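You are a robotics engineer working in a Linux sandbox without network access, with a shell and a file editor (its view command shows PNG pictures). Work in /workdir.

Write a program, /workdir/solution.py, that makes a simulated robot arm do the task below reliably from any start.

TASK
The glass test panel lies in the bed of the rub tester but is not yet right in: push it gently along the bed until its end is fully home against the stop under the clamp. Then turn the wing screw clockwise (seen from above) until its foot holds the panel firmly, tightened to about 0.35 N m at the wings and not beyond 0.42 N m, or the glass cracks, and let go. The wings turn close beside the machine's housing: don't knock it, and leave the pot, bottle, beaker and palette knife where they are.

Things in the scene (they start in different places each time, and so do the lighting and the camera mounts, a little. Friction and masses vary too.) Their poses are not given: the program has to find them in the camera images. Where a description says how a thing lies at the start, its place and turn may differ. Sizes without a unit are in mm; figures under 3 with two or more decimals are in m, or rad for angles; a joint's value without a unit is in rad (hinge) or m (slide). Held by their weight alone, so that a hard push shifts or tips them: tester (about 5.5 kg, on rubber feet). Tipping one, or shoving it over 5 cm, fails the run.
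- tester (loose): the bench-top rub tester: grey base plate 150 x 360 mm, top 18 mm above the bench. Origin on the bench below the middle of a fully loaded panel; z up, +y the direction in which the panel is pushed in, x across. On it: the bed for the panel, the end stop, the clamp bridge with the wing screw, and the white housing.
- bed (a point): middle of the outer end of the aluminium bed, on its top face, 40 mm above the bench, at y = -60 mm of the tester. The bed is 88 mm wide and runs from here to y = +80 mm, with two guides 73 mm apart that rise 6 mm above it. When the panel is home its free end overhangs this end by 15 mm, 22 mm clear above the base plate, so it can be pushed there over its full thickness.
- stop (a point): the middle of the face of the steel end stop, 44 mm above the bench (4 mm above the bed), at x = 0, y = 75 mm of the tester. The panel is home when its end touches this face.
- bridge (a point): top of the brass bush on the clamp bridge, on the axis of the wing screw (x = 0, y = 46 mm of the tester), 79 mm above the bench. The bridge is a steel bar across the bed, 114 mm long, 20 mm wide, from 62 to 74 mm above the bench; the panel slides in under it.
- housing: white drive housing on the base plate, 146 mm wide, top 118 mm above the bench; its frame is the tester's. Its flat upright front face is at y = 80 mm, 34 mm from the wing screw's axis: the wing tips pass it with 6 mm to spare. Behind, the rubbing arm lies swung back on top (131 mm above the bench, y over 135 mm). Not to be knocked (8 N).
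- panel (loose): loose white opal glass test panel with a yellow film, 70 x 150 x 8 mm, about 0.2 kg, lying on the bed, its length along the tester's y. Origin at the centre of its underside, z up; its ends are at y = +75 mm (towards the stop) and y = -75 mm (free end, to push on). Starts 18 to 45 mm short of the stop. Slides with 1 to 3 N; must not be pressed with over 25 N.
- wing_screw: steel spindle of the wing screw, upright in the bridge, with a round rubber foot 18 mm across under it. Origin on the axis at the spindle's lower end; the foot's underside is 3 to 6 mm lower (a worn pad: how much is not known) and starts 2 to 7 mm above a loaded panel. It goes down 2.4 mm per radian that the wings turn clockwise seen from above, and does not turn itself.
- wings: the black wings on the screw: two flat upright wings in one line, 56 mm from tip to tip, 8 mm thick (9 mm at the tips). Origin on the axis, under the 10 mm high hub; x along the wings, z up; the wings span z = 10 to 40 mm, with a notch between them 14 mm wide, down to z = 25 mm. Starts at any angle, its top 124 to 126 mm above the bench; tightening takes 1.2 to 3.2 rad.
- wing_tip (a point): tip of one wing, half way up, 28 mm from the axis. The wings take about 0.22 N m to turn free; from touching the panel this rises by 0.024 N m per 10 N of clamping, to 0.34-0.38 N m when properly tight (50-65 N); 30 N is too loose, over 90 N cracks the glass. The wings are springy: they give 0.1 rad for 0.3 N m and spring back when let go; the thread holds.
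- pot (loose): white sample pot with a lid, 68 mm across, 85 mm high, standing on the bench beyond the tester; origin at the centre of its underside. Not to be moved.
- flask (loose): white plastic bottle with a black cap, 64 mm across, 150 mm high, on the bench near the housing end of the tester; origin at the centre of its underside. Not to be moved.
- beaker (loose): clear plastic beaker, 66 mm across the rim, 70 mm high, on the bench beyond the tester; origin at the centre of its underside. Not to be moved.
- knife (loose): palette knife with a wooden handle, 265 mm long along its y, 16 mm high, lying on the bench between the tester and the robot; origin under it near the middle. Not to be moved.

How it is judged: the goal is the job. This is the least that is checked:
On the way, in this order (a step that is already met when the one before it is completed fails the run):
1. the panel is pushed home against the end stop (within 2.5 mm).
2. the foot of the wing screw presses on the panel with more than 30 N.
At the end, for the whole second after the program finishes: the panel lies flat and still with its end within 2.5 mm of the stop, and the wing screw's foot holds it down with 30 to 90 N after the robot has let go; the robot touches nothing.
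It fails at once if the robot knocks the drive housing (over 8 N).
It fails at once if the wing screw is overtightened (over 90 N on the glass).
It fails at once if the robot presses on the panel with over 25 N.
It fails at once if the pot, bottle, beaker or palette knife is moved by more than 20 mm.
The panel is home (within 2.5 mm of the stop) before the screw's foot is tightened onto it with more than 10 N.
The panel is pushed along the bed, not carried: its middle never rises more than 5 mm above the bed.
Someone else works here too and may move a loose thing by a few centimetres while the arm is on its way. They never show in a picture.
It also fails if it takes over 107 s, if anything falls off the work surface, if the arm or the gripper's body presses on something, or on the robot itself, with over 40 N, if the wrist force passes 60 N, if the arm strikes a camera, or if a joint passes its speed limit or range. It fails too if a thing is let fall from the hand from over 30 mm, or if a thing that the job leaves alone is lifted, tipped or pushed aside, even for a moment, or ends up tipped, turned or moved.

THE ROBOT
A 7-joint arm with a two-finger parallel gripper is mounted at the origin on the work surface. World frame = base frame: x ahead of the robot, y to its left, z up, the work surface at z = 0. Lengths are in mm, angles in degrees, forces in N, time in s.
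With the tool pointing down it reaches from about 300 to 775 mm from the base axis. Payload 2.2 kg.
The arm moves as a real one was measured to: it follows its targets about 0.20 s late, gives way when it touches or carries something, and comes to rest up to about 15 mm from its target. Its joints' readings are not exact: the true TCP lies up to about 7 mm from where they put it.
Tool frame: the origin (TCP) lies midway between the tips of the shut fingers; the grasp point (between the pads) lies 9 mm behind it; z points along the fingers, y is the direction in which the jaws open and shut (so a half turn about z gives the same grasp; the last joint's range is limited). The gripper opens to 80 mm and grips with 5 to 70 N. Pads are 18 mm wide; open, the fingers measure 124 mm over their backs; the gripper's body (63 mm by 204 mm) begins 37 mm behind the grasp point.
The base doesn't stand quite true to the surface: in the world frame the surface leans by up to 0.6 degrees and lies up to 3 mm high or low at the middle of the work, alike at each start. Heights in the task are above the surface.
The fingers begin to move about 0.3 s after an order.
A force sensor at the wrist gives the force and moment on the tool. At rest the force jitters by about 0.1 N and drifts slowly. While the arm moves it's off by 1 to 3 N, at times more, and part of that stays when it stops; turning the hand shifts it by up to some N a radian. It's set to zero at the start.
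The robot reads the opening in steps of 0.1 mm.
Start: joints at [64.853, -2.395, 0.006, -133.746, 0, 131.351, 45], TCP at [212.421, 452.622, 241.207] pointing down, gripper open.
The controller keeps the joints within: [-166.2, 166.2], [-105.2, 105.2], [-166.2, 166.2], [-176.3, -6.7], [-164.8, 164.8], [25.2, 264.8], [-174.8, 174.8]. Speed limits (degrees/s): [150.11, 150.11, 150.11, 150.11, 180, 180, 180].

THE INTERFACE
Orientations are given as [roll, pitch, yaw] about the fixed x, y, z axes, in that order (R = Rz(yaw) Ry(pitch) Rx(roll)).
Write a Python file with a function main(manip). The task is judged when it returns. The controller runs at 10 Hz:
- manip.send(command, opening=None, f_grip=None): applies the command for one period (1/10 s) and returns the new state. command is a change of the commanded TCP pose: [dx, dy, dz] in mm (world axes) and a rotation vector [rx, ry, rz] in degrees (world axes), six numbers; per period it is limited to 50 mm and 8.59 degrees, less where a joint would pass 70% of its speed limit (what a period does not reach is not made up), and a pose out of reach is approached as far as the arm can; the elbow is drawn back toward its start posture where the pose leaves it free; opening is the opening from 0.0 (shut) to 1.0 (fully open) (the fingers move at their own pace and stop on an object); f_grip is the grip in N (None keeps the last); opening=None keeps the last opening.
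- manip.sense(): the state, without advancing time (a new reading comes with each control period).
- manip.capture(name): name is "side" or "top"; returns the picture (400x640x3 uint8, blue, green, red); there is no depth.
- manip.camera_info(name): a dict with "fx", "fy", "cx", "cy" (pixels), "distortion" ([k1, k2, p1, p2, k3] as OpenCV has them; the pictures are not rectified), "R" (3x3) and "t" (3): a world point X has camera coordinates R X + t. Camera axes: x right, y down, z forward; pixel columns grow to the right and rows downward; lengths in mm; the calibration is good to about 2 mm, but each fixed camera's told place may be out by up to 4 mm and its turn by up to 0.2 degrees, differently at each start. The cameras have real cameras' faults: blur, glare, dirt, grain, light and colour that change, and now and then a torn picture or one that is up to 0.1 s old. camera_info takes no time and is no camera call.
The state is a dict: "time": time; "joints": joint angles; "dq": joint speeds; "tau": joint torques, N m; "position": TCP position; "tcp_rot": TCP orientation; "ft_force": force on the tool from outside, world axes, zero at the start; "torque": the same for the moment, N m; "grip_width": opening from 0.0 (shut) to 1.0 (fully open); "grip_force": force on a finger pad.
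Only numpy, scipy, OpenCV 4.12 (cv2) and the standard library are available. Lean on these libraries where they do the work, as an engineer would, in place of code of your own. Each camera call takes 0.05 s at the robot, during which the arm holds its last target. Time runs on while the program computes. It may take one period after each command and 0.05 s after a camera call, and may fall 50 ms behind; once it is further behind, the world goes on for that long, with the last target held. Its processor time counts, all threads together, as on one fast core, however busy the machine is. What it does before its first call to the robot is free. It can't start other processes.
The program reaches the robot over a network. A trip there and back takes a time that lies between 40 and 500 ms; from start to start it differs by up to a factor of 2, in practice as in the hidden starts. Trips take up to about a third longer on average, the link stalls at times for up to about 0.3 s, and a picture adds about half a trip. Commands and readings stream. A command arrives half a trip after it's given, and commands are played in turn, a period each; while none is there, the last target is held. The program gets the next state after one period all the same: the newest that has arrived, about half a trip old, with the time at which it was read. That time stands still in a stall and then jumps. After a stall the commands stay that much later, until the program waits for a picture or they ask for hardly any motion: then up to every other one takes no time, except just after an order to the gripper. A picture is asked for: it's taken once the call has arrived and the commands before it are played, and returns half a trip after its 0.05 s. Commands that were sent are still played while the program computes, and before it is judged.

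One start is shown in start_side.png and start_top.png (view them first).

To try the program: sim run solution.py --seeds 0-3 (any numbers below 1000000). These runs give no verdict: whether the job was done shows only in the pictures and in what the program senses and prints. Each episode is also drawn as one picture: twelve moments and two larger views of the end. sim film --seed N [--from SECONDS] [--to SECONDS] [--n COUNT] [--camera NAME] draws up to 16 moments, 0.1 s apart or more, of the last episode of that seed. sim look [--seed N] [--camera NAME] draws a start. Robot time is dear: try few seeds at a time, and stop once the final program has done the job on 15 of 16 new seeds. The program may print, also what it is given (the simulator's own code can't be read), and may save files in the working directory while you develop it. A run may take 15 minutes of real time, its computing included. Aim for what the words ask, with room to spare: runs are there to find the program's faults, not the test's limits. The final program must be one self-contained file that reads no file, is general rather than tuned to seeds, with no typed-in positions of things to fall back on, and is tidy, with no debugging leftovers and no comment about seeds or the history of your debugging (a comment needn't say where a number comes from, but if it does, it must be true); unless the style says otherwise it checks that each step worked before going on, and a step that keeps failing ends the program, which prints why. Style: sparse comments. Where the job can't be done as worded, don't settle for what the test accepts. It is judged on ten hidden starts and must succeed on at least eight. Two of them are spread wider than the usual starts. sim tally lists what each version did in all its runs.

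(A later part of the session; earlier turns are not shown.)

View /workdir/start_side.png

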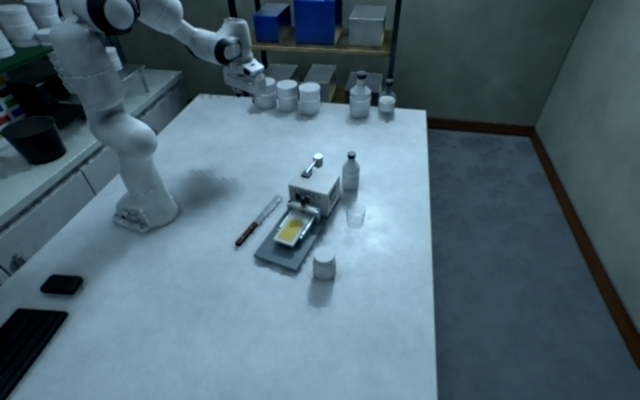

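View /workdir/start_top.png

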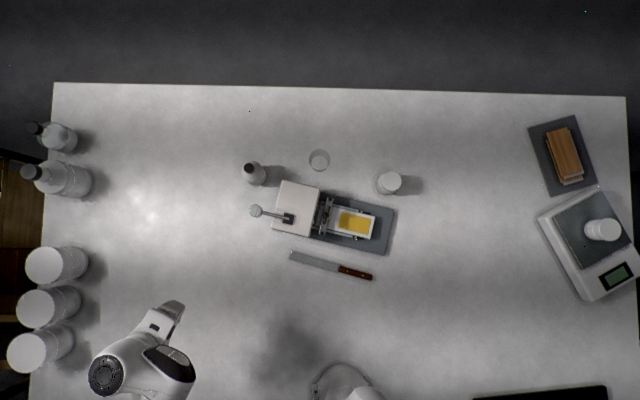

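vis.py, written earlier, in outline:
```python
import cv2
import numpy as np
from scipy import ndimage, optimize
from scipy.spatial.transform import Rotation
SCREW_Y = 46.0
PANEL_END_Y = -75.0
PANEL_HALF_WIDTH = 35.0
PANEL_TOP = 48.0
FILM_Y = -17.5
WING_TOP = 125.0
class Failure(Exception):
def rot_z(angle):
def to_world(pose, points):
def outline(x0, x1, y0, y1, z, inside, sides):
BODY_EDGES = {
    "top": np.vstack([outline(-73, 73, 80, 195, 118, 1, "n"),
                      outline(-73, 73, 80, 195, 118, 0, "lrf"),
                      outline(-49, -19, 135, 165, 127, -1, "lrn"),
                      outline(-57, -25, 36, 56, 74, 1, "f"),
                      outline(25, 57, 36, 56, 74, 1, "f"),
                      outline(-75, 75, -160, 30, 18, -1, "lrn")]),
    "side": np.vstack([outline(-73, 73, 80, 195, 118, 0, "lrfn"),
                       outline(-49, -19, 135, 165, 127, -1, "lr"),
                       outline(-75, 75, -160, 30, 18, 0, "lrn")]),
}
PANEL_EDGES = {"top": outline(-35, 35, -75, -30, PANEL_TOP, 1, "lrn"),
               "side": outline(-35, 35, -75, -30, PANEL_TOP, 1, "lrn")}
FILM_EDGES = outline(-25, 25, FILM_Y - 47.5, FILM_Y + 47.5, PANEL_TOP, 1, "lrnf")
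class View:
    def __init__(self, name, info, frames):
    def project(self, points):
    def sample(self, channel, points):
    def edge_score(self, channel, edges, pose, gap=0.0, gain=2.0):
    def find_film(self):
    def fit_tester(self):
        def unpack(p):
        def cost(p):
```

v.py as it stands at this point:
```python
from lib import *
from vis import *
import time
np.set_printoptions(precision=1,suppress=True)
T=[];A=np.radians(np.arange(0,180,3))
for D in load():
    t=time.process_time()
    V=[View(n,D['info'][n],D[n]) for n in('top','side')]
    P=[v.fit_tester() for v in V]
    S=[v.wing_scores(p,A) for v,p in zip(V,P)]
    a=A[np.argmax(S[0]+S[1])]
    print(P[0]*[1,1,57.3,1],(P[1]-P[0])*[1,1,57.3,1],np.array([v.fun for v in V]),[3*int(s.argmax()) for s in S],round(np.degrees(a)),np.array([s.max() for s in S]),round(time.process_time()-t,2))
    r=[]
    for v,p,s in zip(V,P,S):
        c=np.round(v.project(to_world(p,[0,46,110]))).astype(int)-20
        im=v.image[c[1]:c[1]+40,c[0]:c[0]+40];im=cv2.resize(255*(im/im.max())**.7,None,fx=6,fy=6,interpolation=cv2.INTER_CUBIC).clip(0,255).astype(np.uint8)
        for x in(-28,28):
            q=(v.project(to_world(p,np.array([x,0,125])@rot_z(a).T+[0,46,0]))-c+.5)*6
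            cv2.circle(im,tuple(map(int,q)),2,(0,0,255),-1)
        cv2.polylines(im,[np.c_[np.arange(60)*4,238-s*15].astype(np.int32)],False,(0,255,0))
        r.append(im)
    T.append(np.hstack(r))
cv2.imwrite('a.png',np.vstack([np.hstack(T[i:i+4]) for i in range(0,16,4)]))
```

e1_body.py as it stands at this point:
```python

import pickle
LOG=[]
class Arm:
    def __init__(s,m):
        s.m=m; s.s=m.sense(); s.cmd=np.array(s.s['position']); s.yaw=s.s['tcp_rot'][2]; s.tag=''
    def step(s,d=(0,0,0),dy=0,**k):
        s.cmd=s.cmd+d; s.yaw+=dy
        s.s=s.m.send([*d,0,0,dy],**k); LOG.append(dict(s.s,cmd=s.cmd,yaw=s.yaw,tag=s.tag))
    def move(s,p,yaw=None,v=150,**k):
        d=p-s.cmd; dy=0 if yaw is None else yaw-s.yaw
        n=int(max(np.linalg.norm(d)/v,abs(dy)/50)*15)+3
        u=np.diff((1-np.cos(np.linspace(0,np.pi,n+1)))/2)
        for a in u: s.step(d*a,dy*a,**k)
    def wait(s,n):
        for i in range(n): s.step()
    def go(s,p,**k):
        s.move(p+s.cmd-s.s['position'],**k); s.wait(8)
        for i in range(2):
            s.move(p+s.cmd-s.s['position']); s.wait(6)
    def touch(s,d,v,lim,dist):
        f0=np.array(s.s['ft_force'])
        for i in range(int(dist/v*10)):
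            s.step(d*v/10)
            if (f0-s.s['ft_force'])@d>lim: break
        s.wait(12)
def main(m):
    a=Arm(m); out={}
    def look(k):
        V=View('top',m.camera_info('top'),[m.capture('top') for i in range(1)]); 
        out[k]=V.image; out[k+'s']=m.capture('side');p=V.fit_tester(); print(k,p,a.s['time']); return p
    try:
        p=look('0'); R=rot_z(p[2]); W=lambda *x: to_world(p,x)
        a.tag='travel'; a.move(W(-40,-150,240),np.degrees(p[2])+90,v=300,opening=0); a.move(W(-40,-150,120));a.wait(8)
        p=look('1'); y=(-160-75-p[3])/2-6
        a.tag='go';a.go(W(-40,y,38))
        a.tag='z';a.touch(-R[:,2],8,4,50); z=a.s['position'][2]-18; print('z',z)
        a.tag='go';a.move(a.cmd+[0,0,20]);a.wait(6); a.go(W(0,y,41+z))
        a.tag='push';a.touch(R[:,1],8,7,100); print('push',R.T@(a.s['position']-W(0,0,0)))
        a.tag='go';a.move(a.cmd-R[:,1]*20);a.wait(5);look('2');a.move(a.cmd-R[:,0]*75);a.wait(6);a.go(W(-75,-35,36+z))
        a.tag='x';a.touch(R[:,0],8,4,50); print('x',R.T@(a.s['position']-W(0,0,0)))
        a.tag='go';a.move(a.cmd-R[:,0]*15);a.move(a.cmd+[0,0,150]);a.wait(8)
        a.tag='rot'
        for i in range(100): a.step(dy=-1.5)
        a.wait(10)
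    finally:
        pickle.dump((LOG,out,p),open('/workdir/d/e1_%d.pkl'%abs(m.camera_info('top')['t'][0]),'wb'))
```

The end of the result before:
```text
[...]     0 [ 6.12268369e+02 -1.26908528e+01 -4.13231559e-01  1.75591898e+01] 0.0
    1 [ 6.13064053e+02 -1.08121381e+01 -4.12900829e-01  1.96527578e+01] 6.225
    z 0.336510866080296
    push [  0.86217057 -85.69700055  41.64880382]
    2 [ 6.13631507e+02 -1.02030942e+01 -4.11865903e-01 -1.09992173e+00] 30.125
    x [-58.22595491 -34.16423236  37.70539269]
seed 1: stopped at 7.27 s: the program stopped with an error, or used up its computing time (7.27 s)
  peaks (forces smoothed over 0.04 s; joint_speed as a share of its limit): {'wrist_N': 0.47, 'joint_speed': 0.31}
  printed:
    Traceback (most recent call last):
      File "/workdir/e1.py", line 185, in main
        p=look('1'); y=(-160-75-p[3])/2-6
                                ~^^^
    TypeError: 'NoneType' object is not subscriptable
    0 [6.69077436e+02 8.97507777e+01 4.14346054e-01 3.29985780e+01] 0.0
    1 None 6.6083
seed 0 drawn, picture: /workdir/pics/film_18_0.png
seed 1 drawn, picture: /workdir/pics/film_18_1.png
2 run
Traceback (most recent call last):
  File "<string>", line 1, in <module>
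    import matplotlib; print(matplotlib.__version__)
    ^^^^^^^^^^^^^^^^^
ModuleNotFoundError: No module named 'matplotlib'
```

```bash
cd /workdir; cat > pl.py <<'E'
import numpy as np, cv2
def plot(t,panels,fn,W=1800,H=200,tags=None):
    out=[]
    for name,Y in panels:
        Y=np.asarray(Y,float).reshape(len(t),-1); im=np.full((H,W,3),255,np.uint8)
        lo,hi=np.nanmin(Y),np.nanmax(Y); hi+=1e-9
        X=60+(t-t.min())/(np.ptp(t))*(W-70)
        st=10**np.floor(np.log10((hi-lo)/2)); st*=1 if (hi-lo)/st<8 else 2
        for g in np.arange(np.ceil(lo/st)*st,hi,st):
            y=int(H-10-(g-lo)/(hi-lo)*(H-20)); cv2.line(im,(60,y),(W,y),(220,)*3); cv2.putText(im,'%.3g'%round(g,6),(2,y+4),0,.4,(0,0,0))
        sx=2 if np.ptp(t)<70 else 5 if np.ptp(t)<130 else 20
        for g in np.arange(np.ceil(t.min()/sx)*sx,t.max(),sx):
            x=int(60+(g-t.min())/np.ptp(t)*(W-70)); cv2.line(im,(x,0),(x,H),(220,)*3); cv2.putText(im,'%d'%g,(x,H-2),0,.35,(0,0,0))
        for k,c in zip(range(Y.shape[1]),[(0,0,220),(0,150,0),(220,0,0),(0,0,0),(200,0,200),(0,160,220),(160,160,0)]):
            cv2.polylines(im,[np.c_[X,H-10-(Y[:,k]-lo)/(hi-lo)*(H-20)].astype(np.int32)],False,c,1,cv2.LINE_AA)
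        cv2.putText(im,name,(70,14),0,.5,(0,0,0)); cv2.line(im,(0,H-1),(W,H-1),(0,0,0)); out.append(im)
    cv2.imwrite(fn,np.vstack(out))
E
cat > v.py <<'E'
from pl import *; from vis import *; import pickle
L,o,p=pickle.load(open('d/e1_74.pkl','rb'))
g=lambda k:np.array([l[k] for l in L]); R=rot_z(p[2]); t=g('time')
P=(g('position')-[p[0],p[1],0])@R
plot(t,[('pos',P.clip(-200,200)),('pos-cmd',((g('position')-g('cmd'))@R).clip(-15,15)),('z',P[:,2].clip(15,50)),('F',g('ft_force')@R),('T',g('torque')@R),('Tz',g('torque')[:,2]),('rot',np.c_[g('tcp_rot')[:,0]%360-180,g('tcp_rot')[:,1],(g('tcp_rot')[:,2]-g('yaw')).clip(-3,3)]),('q',g('joints')-g('joints')[100])],'a.png')
L2,o2,p=pickle.load(open('d/e1_94.pkl','rb'))
cv2.imwrite('b.png',np.vstack([np.hstack([o['1'],o['2'],o2['1']]),np.hstack([o['1s'],o['2s'],o2['1s']])]).astype(np.uint8))
E
python3 v.py
```

View /workdir/a.png

View /workdir/b.png

View /workdir/pics/film_18_0.png

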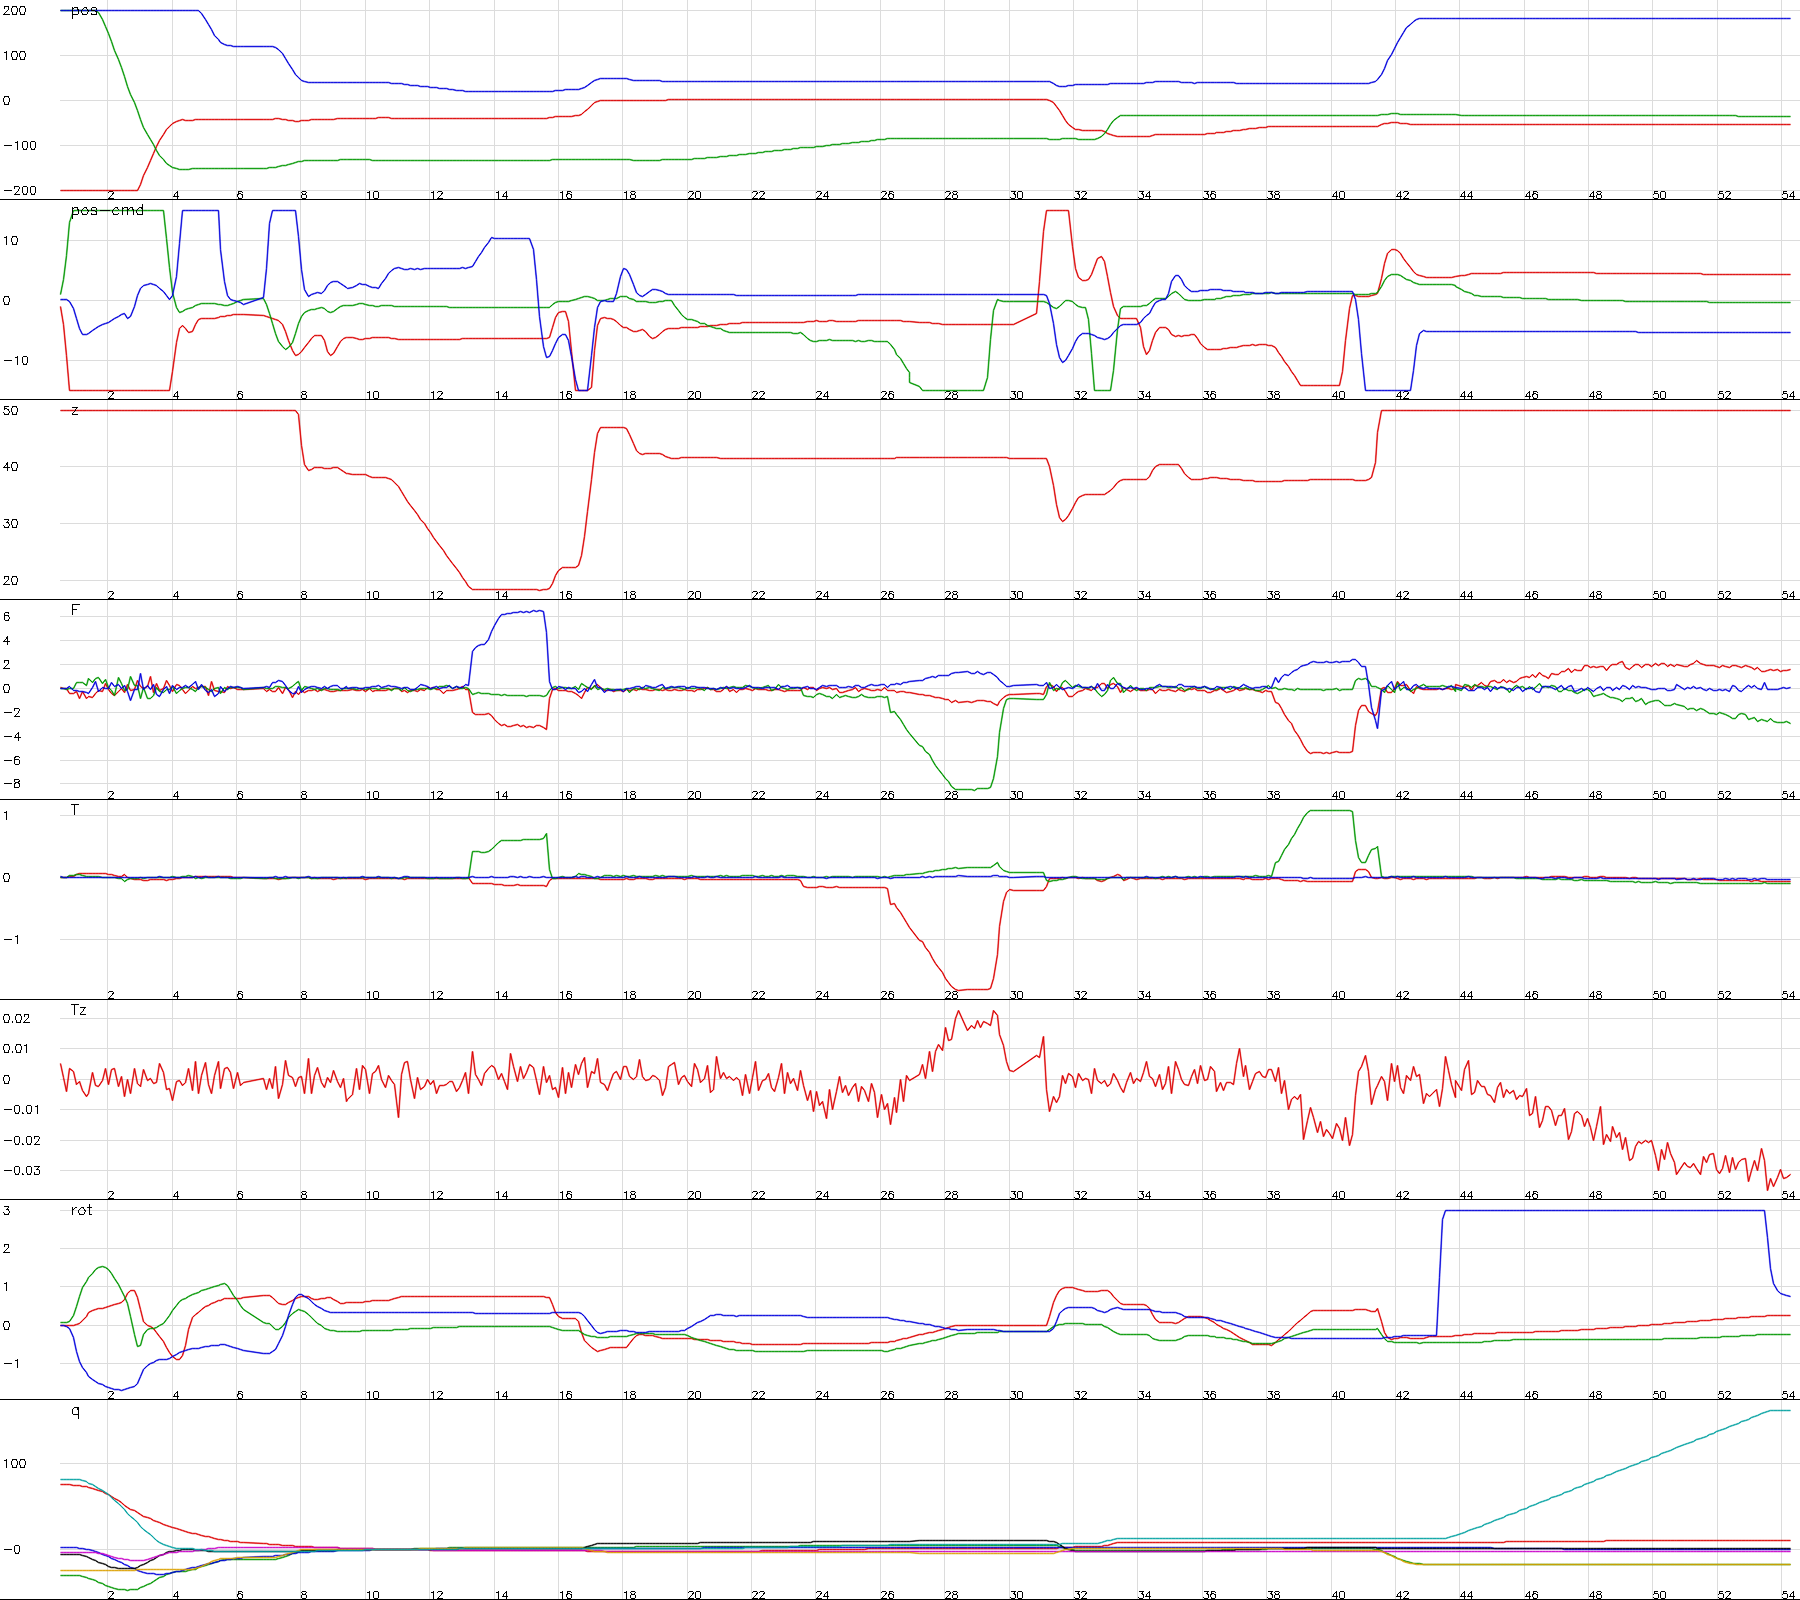

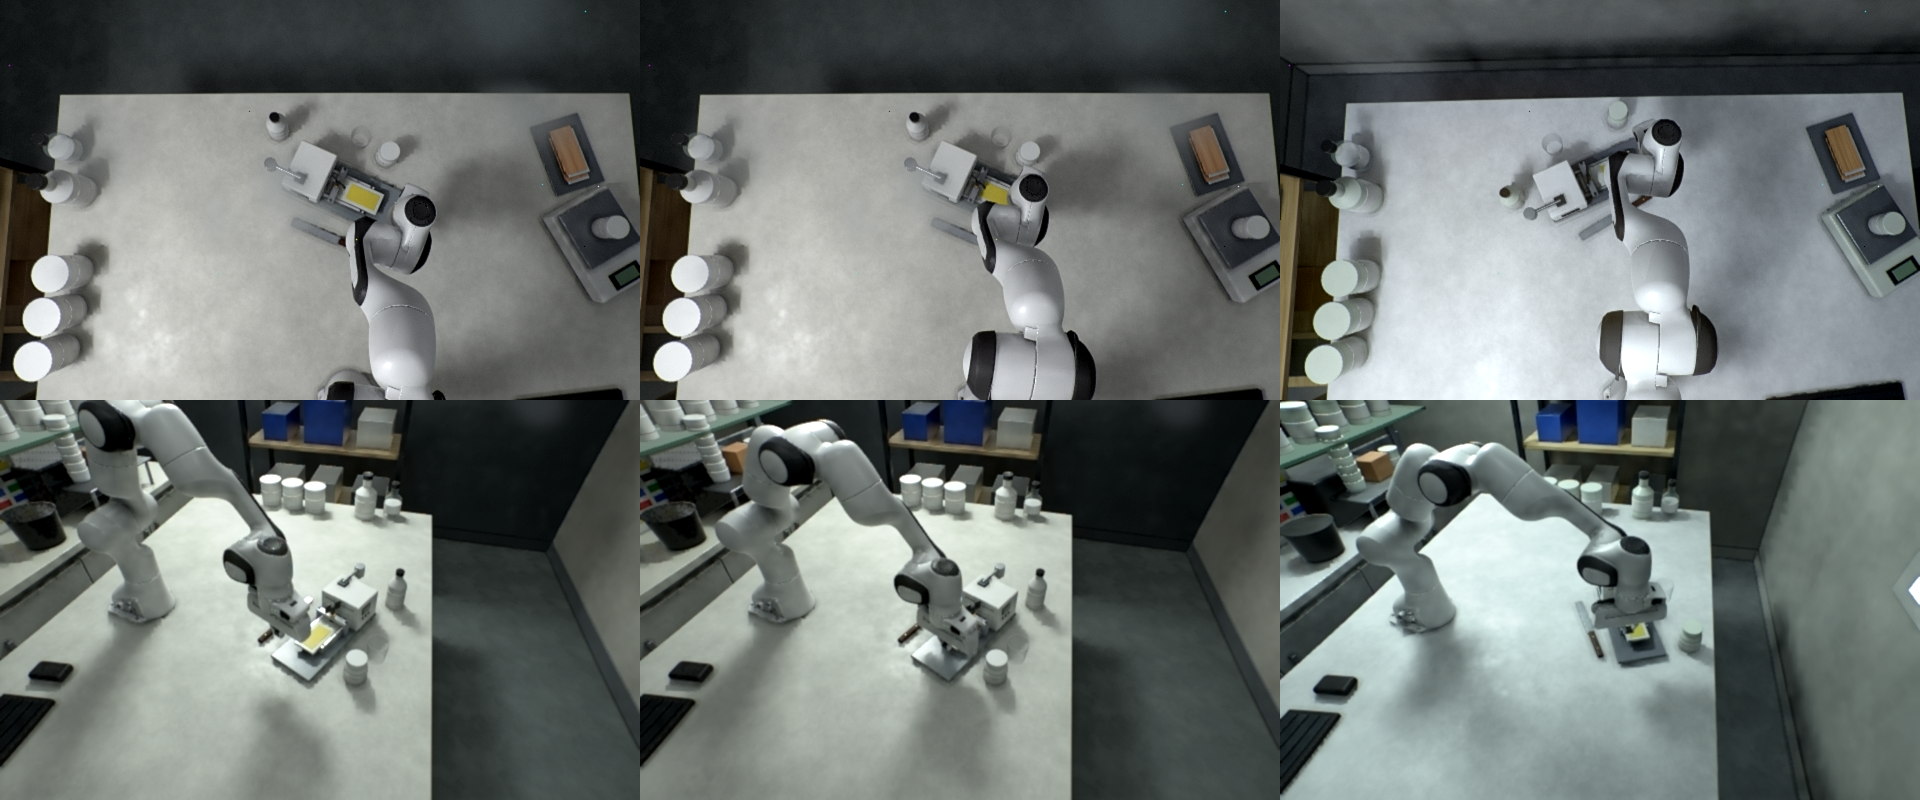

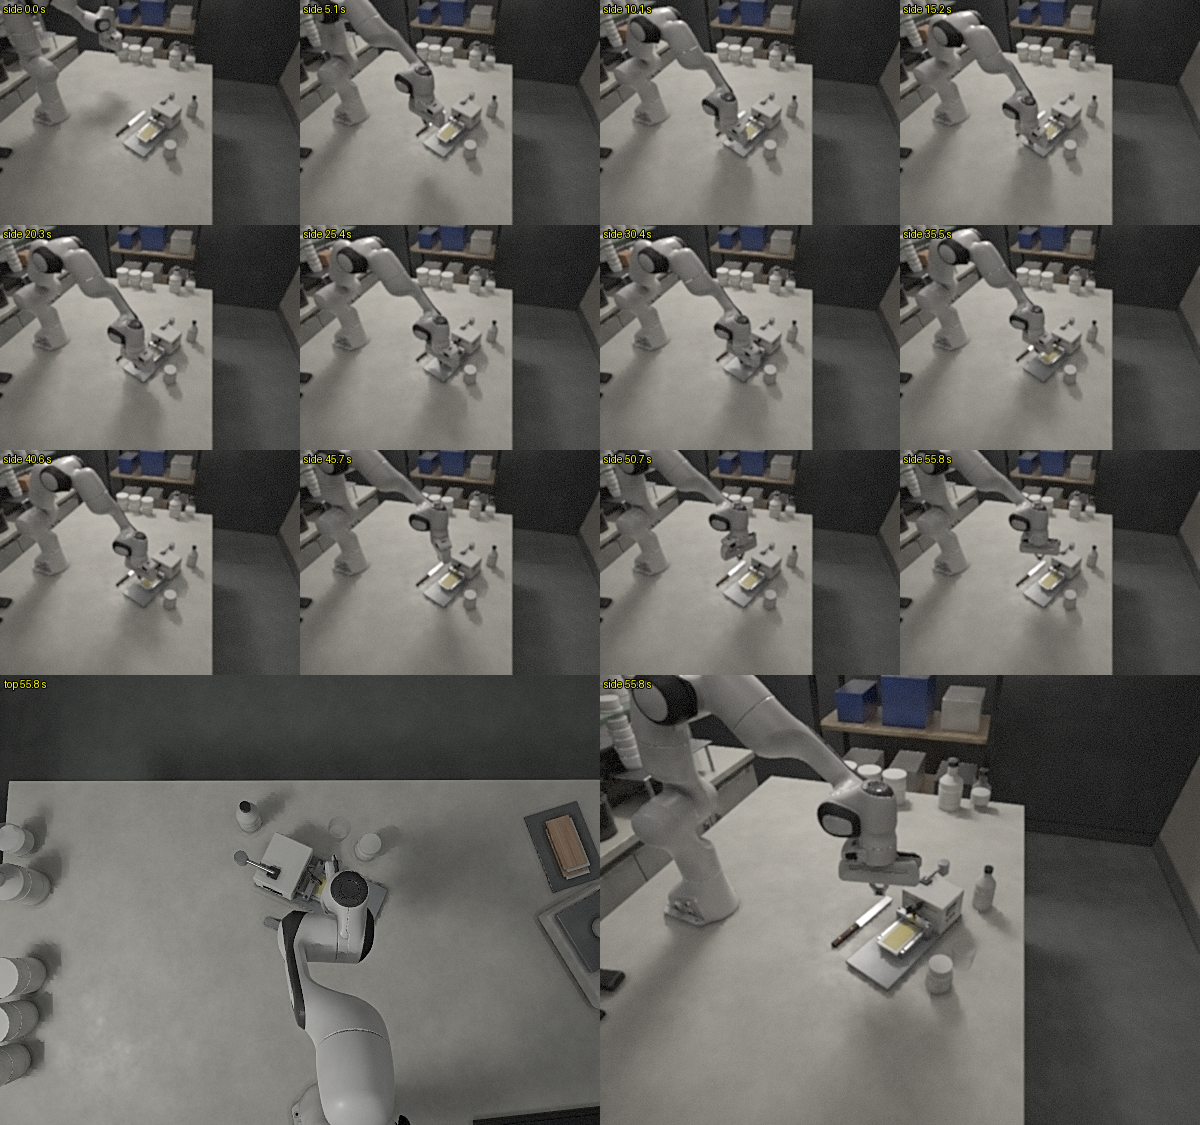

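```bash
cd /workdir; cat > kin.py <<'E'
import numpy as np
from scipy.spatial.transform import Rotation
LINKS=[(0,333,0),(0,0,-90),(0,316,90),(82.5,0,90),(-82.5,384,-90),(0,0,90),(88,0,90)]
def fk(q,tool=107+103.4+9):
    R=np.eye(3);p=np.zeros(3);Z=[];O=[]
    for (a,d,al),th in zip(LINKS,q):
        p=p+a*R[:,0];R=R@Rotation.from_euler('XZ',[al,th],degrees=True).as_matrix();p=p+d*R[:,2];Z.append(R[:,2]);O.append(p)
    p=p+tool*R[:,2];Z=np.array(Z)
    return p,np.vstack([np.radians(np.cross(Z,p-np.array(O))).T,Z.T])
E
cat > v.py <<'E'
from pl import *; from vis import *; from kin import *; import pickle
L,o,p=pickle.load(open('d/e1_74.pkl','rb'))
g=lambda k:np.array([l[k] for l in L]); t=g('time')
print(fk(L[0]['joints'])[0]-L[0]['position'],fk(L[200]['joints'])[0]-L[200]['position']); print(np.round(np.diff(t),2)[:200])
E=[];lag=3
for i,l in enumerate(L):
    c=L[max(i-lag,0)]
    r=(Rotation.from_euler('xyz',[180,0,c['yaw']],degrees=True)*Rotation.from_euler('xyz',l['tcp_rot'],degrees=True).inv()).as_rotvec(degrees=True)
    J=fk(l['joints'])[1]; k=[0,1,3,4,5,6]
    e=np.zeros(7);e[k]=np.linalg.solve(J[:,k],np.r_[c['cmd']-l['position'],r]);E.append(e)
E=np.array(E);dq=np.gradient(g('joints'),axis=0)*10
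plot(t,[('q%d'%(k+1),np.c_[E[:,k].clip(-2,2),(dq[:,k]/2).clip(-1,1)]) for k in range(7)]+[('q3',g('joints')[:,2])],'a.png')
E
python3 v.py
```

View /workdir/a.png

```text
[-8.94735761e-05 -1.93054142e-04 -1.99999887e-01] [ 0.00208948  0.00122901 -0.19998531]
[0.1  0.11 0.1  0.1  0.09 0.1  0.11 0.1  0.08 0.12 0.1  0.1  0.1  0.1
 0.09 0.1  0.1  0.11 0.09 0.11 0.1  0.09 0.1  0.1  0.11 0.1  0.1  0.09
 0.09 0.12 0.09 0.1  0.11 0.09 0.1  0.11 0.1  0.1  0.09 0.1  0.11 0.09
 0.11 0.09 0.11 0.09 0.1  0.11 0.1  0.09 0.11 0.1  0.09 0.1  0.1  0.11
 0.1  0.6  0.09 0.11 0.1  0.09 0.1  0.11 0.09 0.1  0.11 0.1  0.1  0.09
 0.1  0.11 0.09 0.11 0.1  0.1  0.1  0.1  0.1  0.08 0.12 0.1  0.09 0.11
 0.02 0.17 0.1  0.1  0.11 0.09 0.1  0.11 0.1  0.09 0.1  0.1  0.1  0.11
 0.09 0.1  0.1  0.11 0.1  0.09 0.11 0.09 0.11 0.1  0.1  0.1  0.1  0.09
 0.1  0.1  0.11 0.09 0.1  0.11 0.1  0.09 0.11 0.09 0.11 0.09 0.1  0.1
 0.1  0.1  0.11 0.1  0.1  0.09 0.11 0.08 0.11 0.1  0.1  0.11 0.1  0.09
 0.1  0.11 0.09 0.11 0.1  0.1  0.09 0.11 0.09 0.1  0.1  0.11 0.1  0.07
 0.12 0.09 0.1  0.1  0.09 0.11 0.1  0.11 0.09 0.1  0.11 0.1  0.1  0.09
 0.1  0.1  0.1  0.1  0.1  0.11 0.1  0.1  0.09 0.1  0.1  0.1  0.11 0.1
 0.09 0.1  0.1  0.1  0.1  0.1  0.1  0.1  0.11 0.09 0.1  0.1  0.11 0.09
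 0.1  0.1  0.1  0.11]
```

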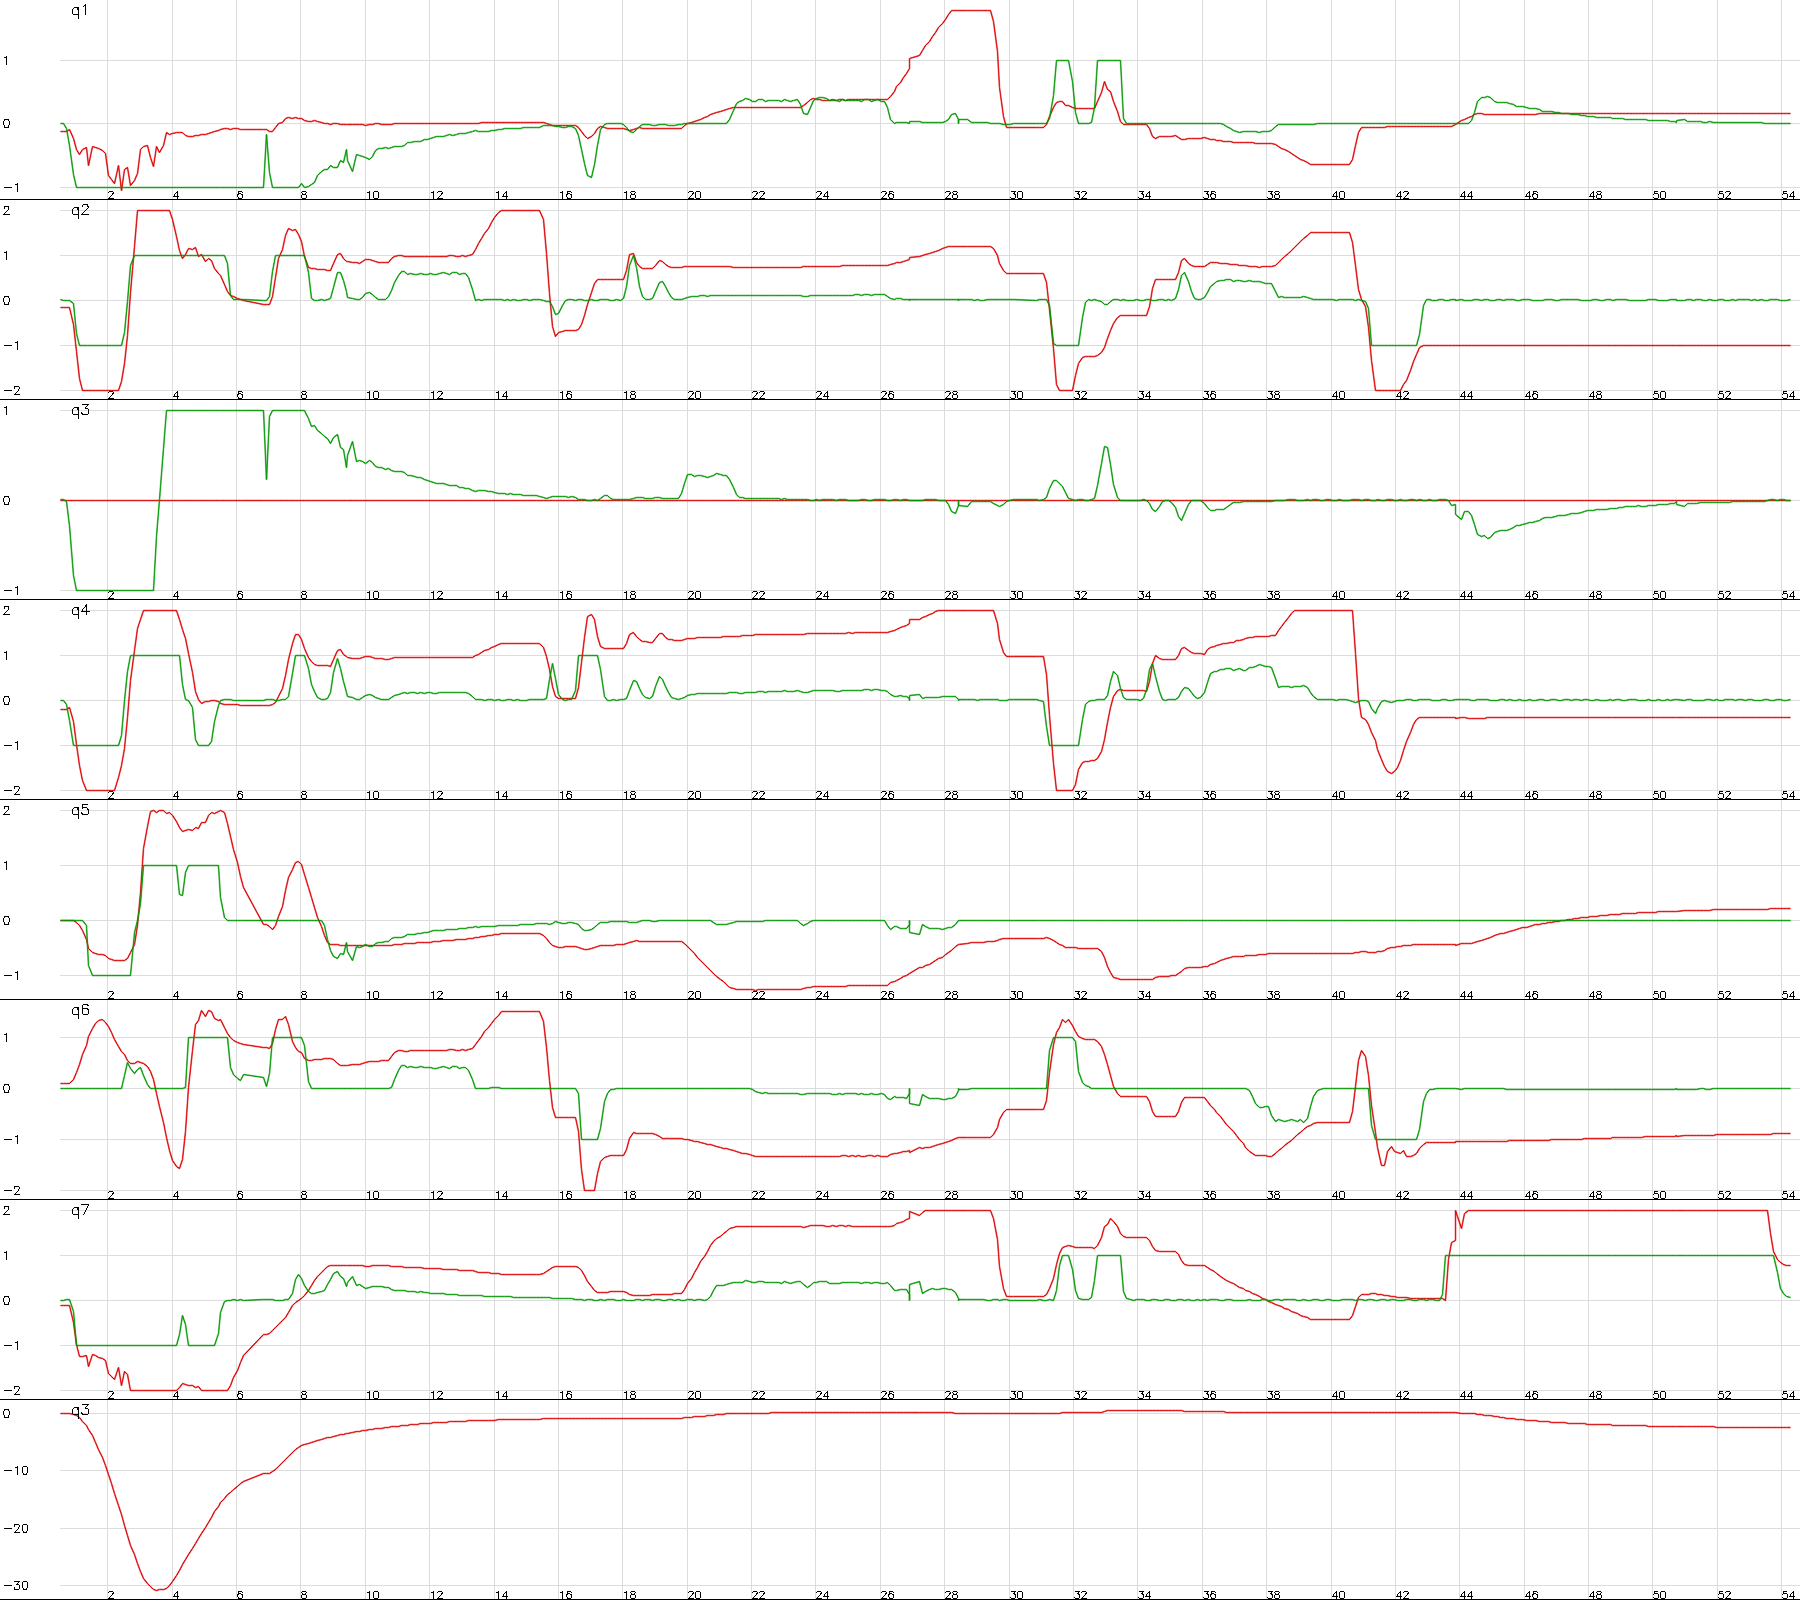

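```bash
cd /workdir; python3 - <<'E'
s=open('e1_body.py').read()
s=s[:s.index('def main')]+'''
def main(m):
    a=Arm(m); rng=np.random.default_rng(0)
    for c in ([440,0,200],[680,-60,200]):
        a.move(np.array(c,float),90,v=250,opening=0); a.wait(50)
        for d in [(0,0,-1),(0,0,1),(1,0,0),(0,0,-1),(-1,0,0),(0,1,0),(0,-1,0),(0,0,1),(1,1,0),(-1,-1,0),(1,0,-1),(0,-1,0),(-1,0,1)]:
            d=np.array(d)/np.linalg.norm(d)
            for i in range(26): a.step(d*1.3)
            a.wait(5)
    pickle.dump(LOG,open('/workdir/d/id.pkl','wb'))
'''
open('e2.py','w').write(open('vis.py').read()+s)
E
sim run e2.py --seeds 2
cat > fit1.py <<'E'
from pl import *; from vis import *; from kin import *; import pickle,sys
np.set_printoptions(precision=3,suppress=True)
L=pickle.load(open('d/id.pkl','rb'))
g=lambda k:np.array([l[k] for l in L]); t=g('time'); Q=g('joints')
q0=np.array([64.853,-2.395,0.006,-133.746,0,131.351,45])
J=np.array([fk(q)[1] for q in Q])
dq=np.gradient(Q,axis=0)*10
print(t[-1]-t[0],len(t))
for lag in(2,3,4):
  E=[]
  for i,l in enumerate(L):
    c=L[max(i-lag,0)]
    r=(Rotation.from_euler('xyz',[180,0,c['yaw']],degrees=True)*Rotation.from_euler('xyz',l['tcp_rot'],degrees=True).inv()).as_rotvec(degrees=True)
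    k=[0,1,3,4,5,6];e=np.zeros(7);e[k]=np.linalg.solve(J[i][:,k],np.r_[c['cmd']-l['position'],r]);E.append(e)
  E=np.radians(E)
  slow=abs(dq).max(1)<5
  def res(x):
    Kq=np.zeros(7);Kq[[1,3,5]]=x[:3];f=np.zeros(7);f[[1,3,5]]=x[3:6];b=np.zeros(7);b[[1,3,5]]=x[6:9];o=np.zeros(7);o[[1,3,5]]=x[11:14]
    Js=J.copy();Js[:,:3]=np.degrees(Js[:,:3])/1000
    Js[:,:3]+=np.cross(Js[:,3:],[0,0,x[10]],axisa=1,axisc=1)
    Kx=np.array([400]*3+[x[9]]*3)
    tau=Kq*E+np.einsum('nij,i,nik,nk->nj',Js,Kx,Js,E)
    r=tau-f*np.sign(dq)-b*np.radians(dq)-o
    return np.concatenate([r[slow&(abs(dq[:,k])>.15),k]/f[k] for k in(1,3,5)])
  r=optimize.least_squares(res,[30,25,25,2,2,1,1,1,1,15,0,0,0,0],loss='soft_l1',f_scale=.1);print(lag,r.x,r.fun.std())
plot(t,[('err',(g('position')-np.roll(g('cmd'),4,0)).clip(-12,12))]+[('q%d'%(k+1),np.c_[np.degrees(E[:,k]).clip(-2,2),(dq[:,k]/2).clip(-1,1)]) for k in range(7)],'a.png')
E
python3 fit1.py
```

View /workdir/a.png

```text
seed 2: ran (97.07 s)
  peaks (forces smoothed over 0.04 s; joint_speed as a share of its limit): {'wrist_N': 0.7, 'joint_speed': 0.31}
seed 2 drawn, picture: /workdir/pics/film_19_2.png
1 run
95.5167 956
2 [108.915  44.701  32.696   3.41    1.448   0.82    7.728  15.752   4.428
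  22.948   0.104  -1.307   0.603   0.049] 0.19053505057685355
3 [94.955 33.411 32.789  2.772  1.108  0.762  3.135  9.403  2.978 17.334
  0.099 -1.239  0.608  0.034] 0.13974756578677497
4 [76.839 25.618 28.861  2.242  0.895  0.636 -5.346  3.781  0.721 12.04
  0.103 -1.148  0.591  0.036] 0.149601352683061
```

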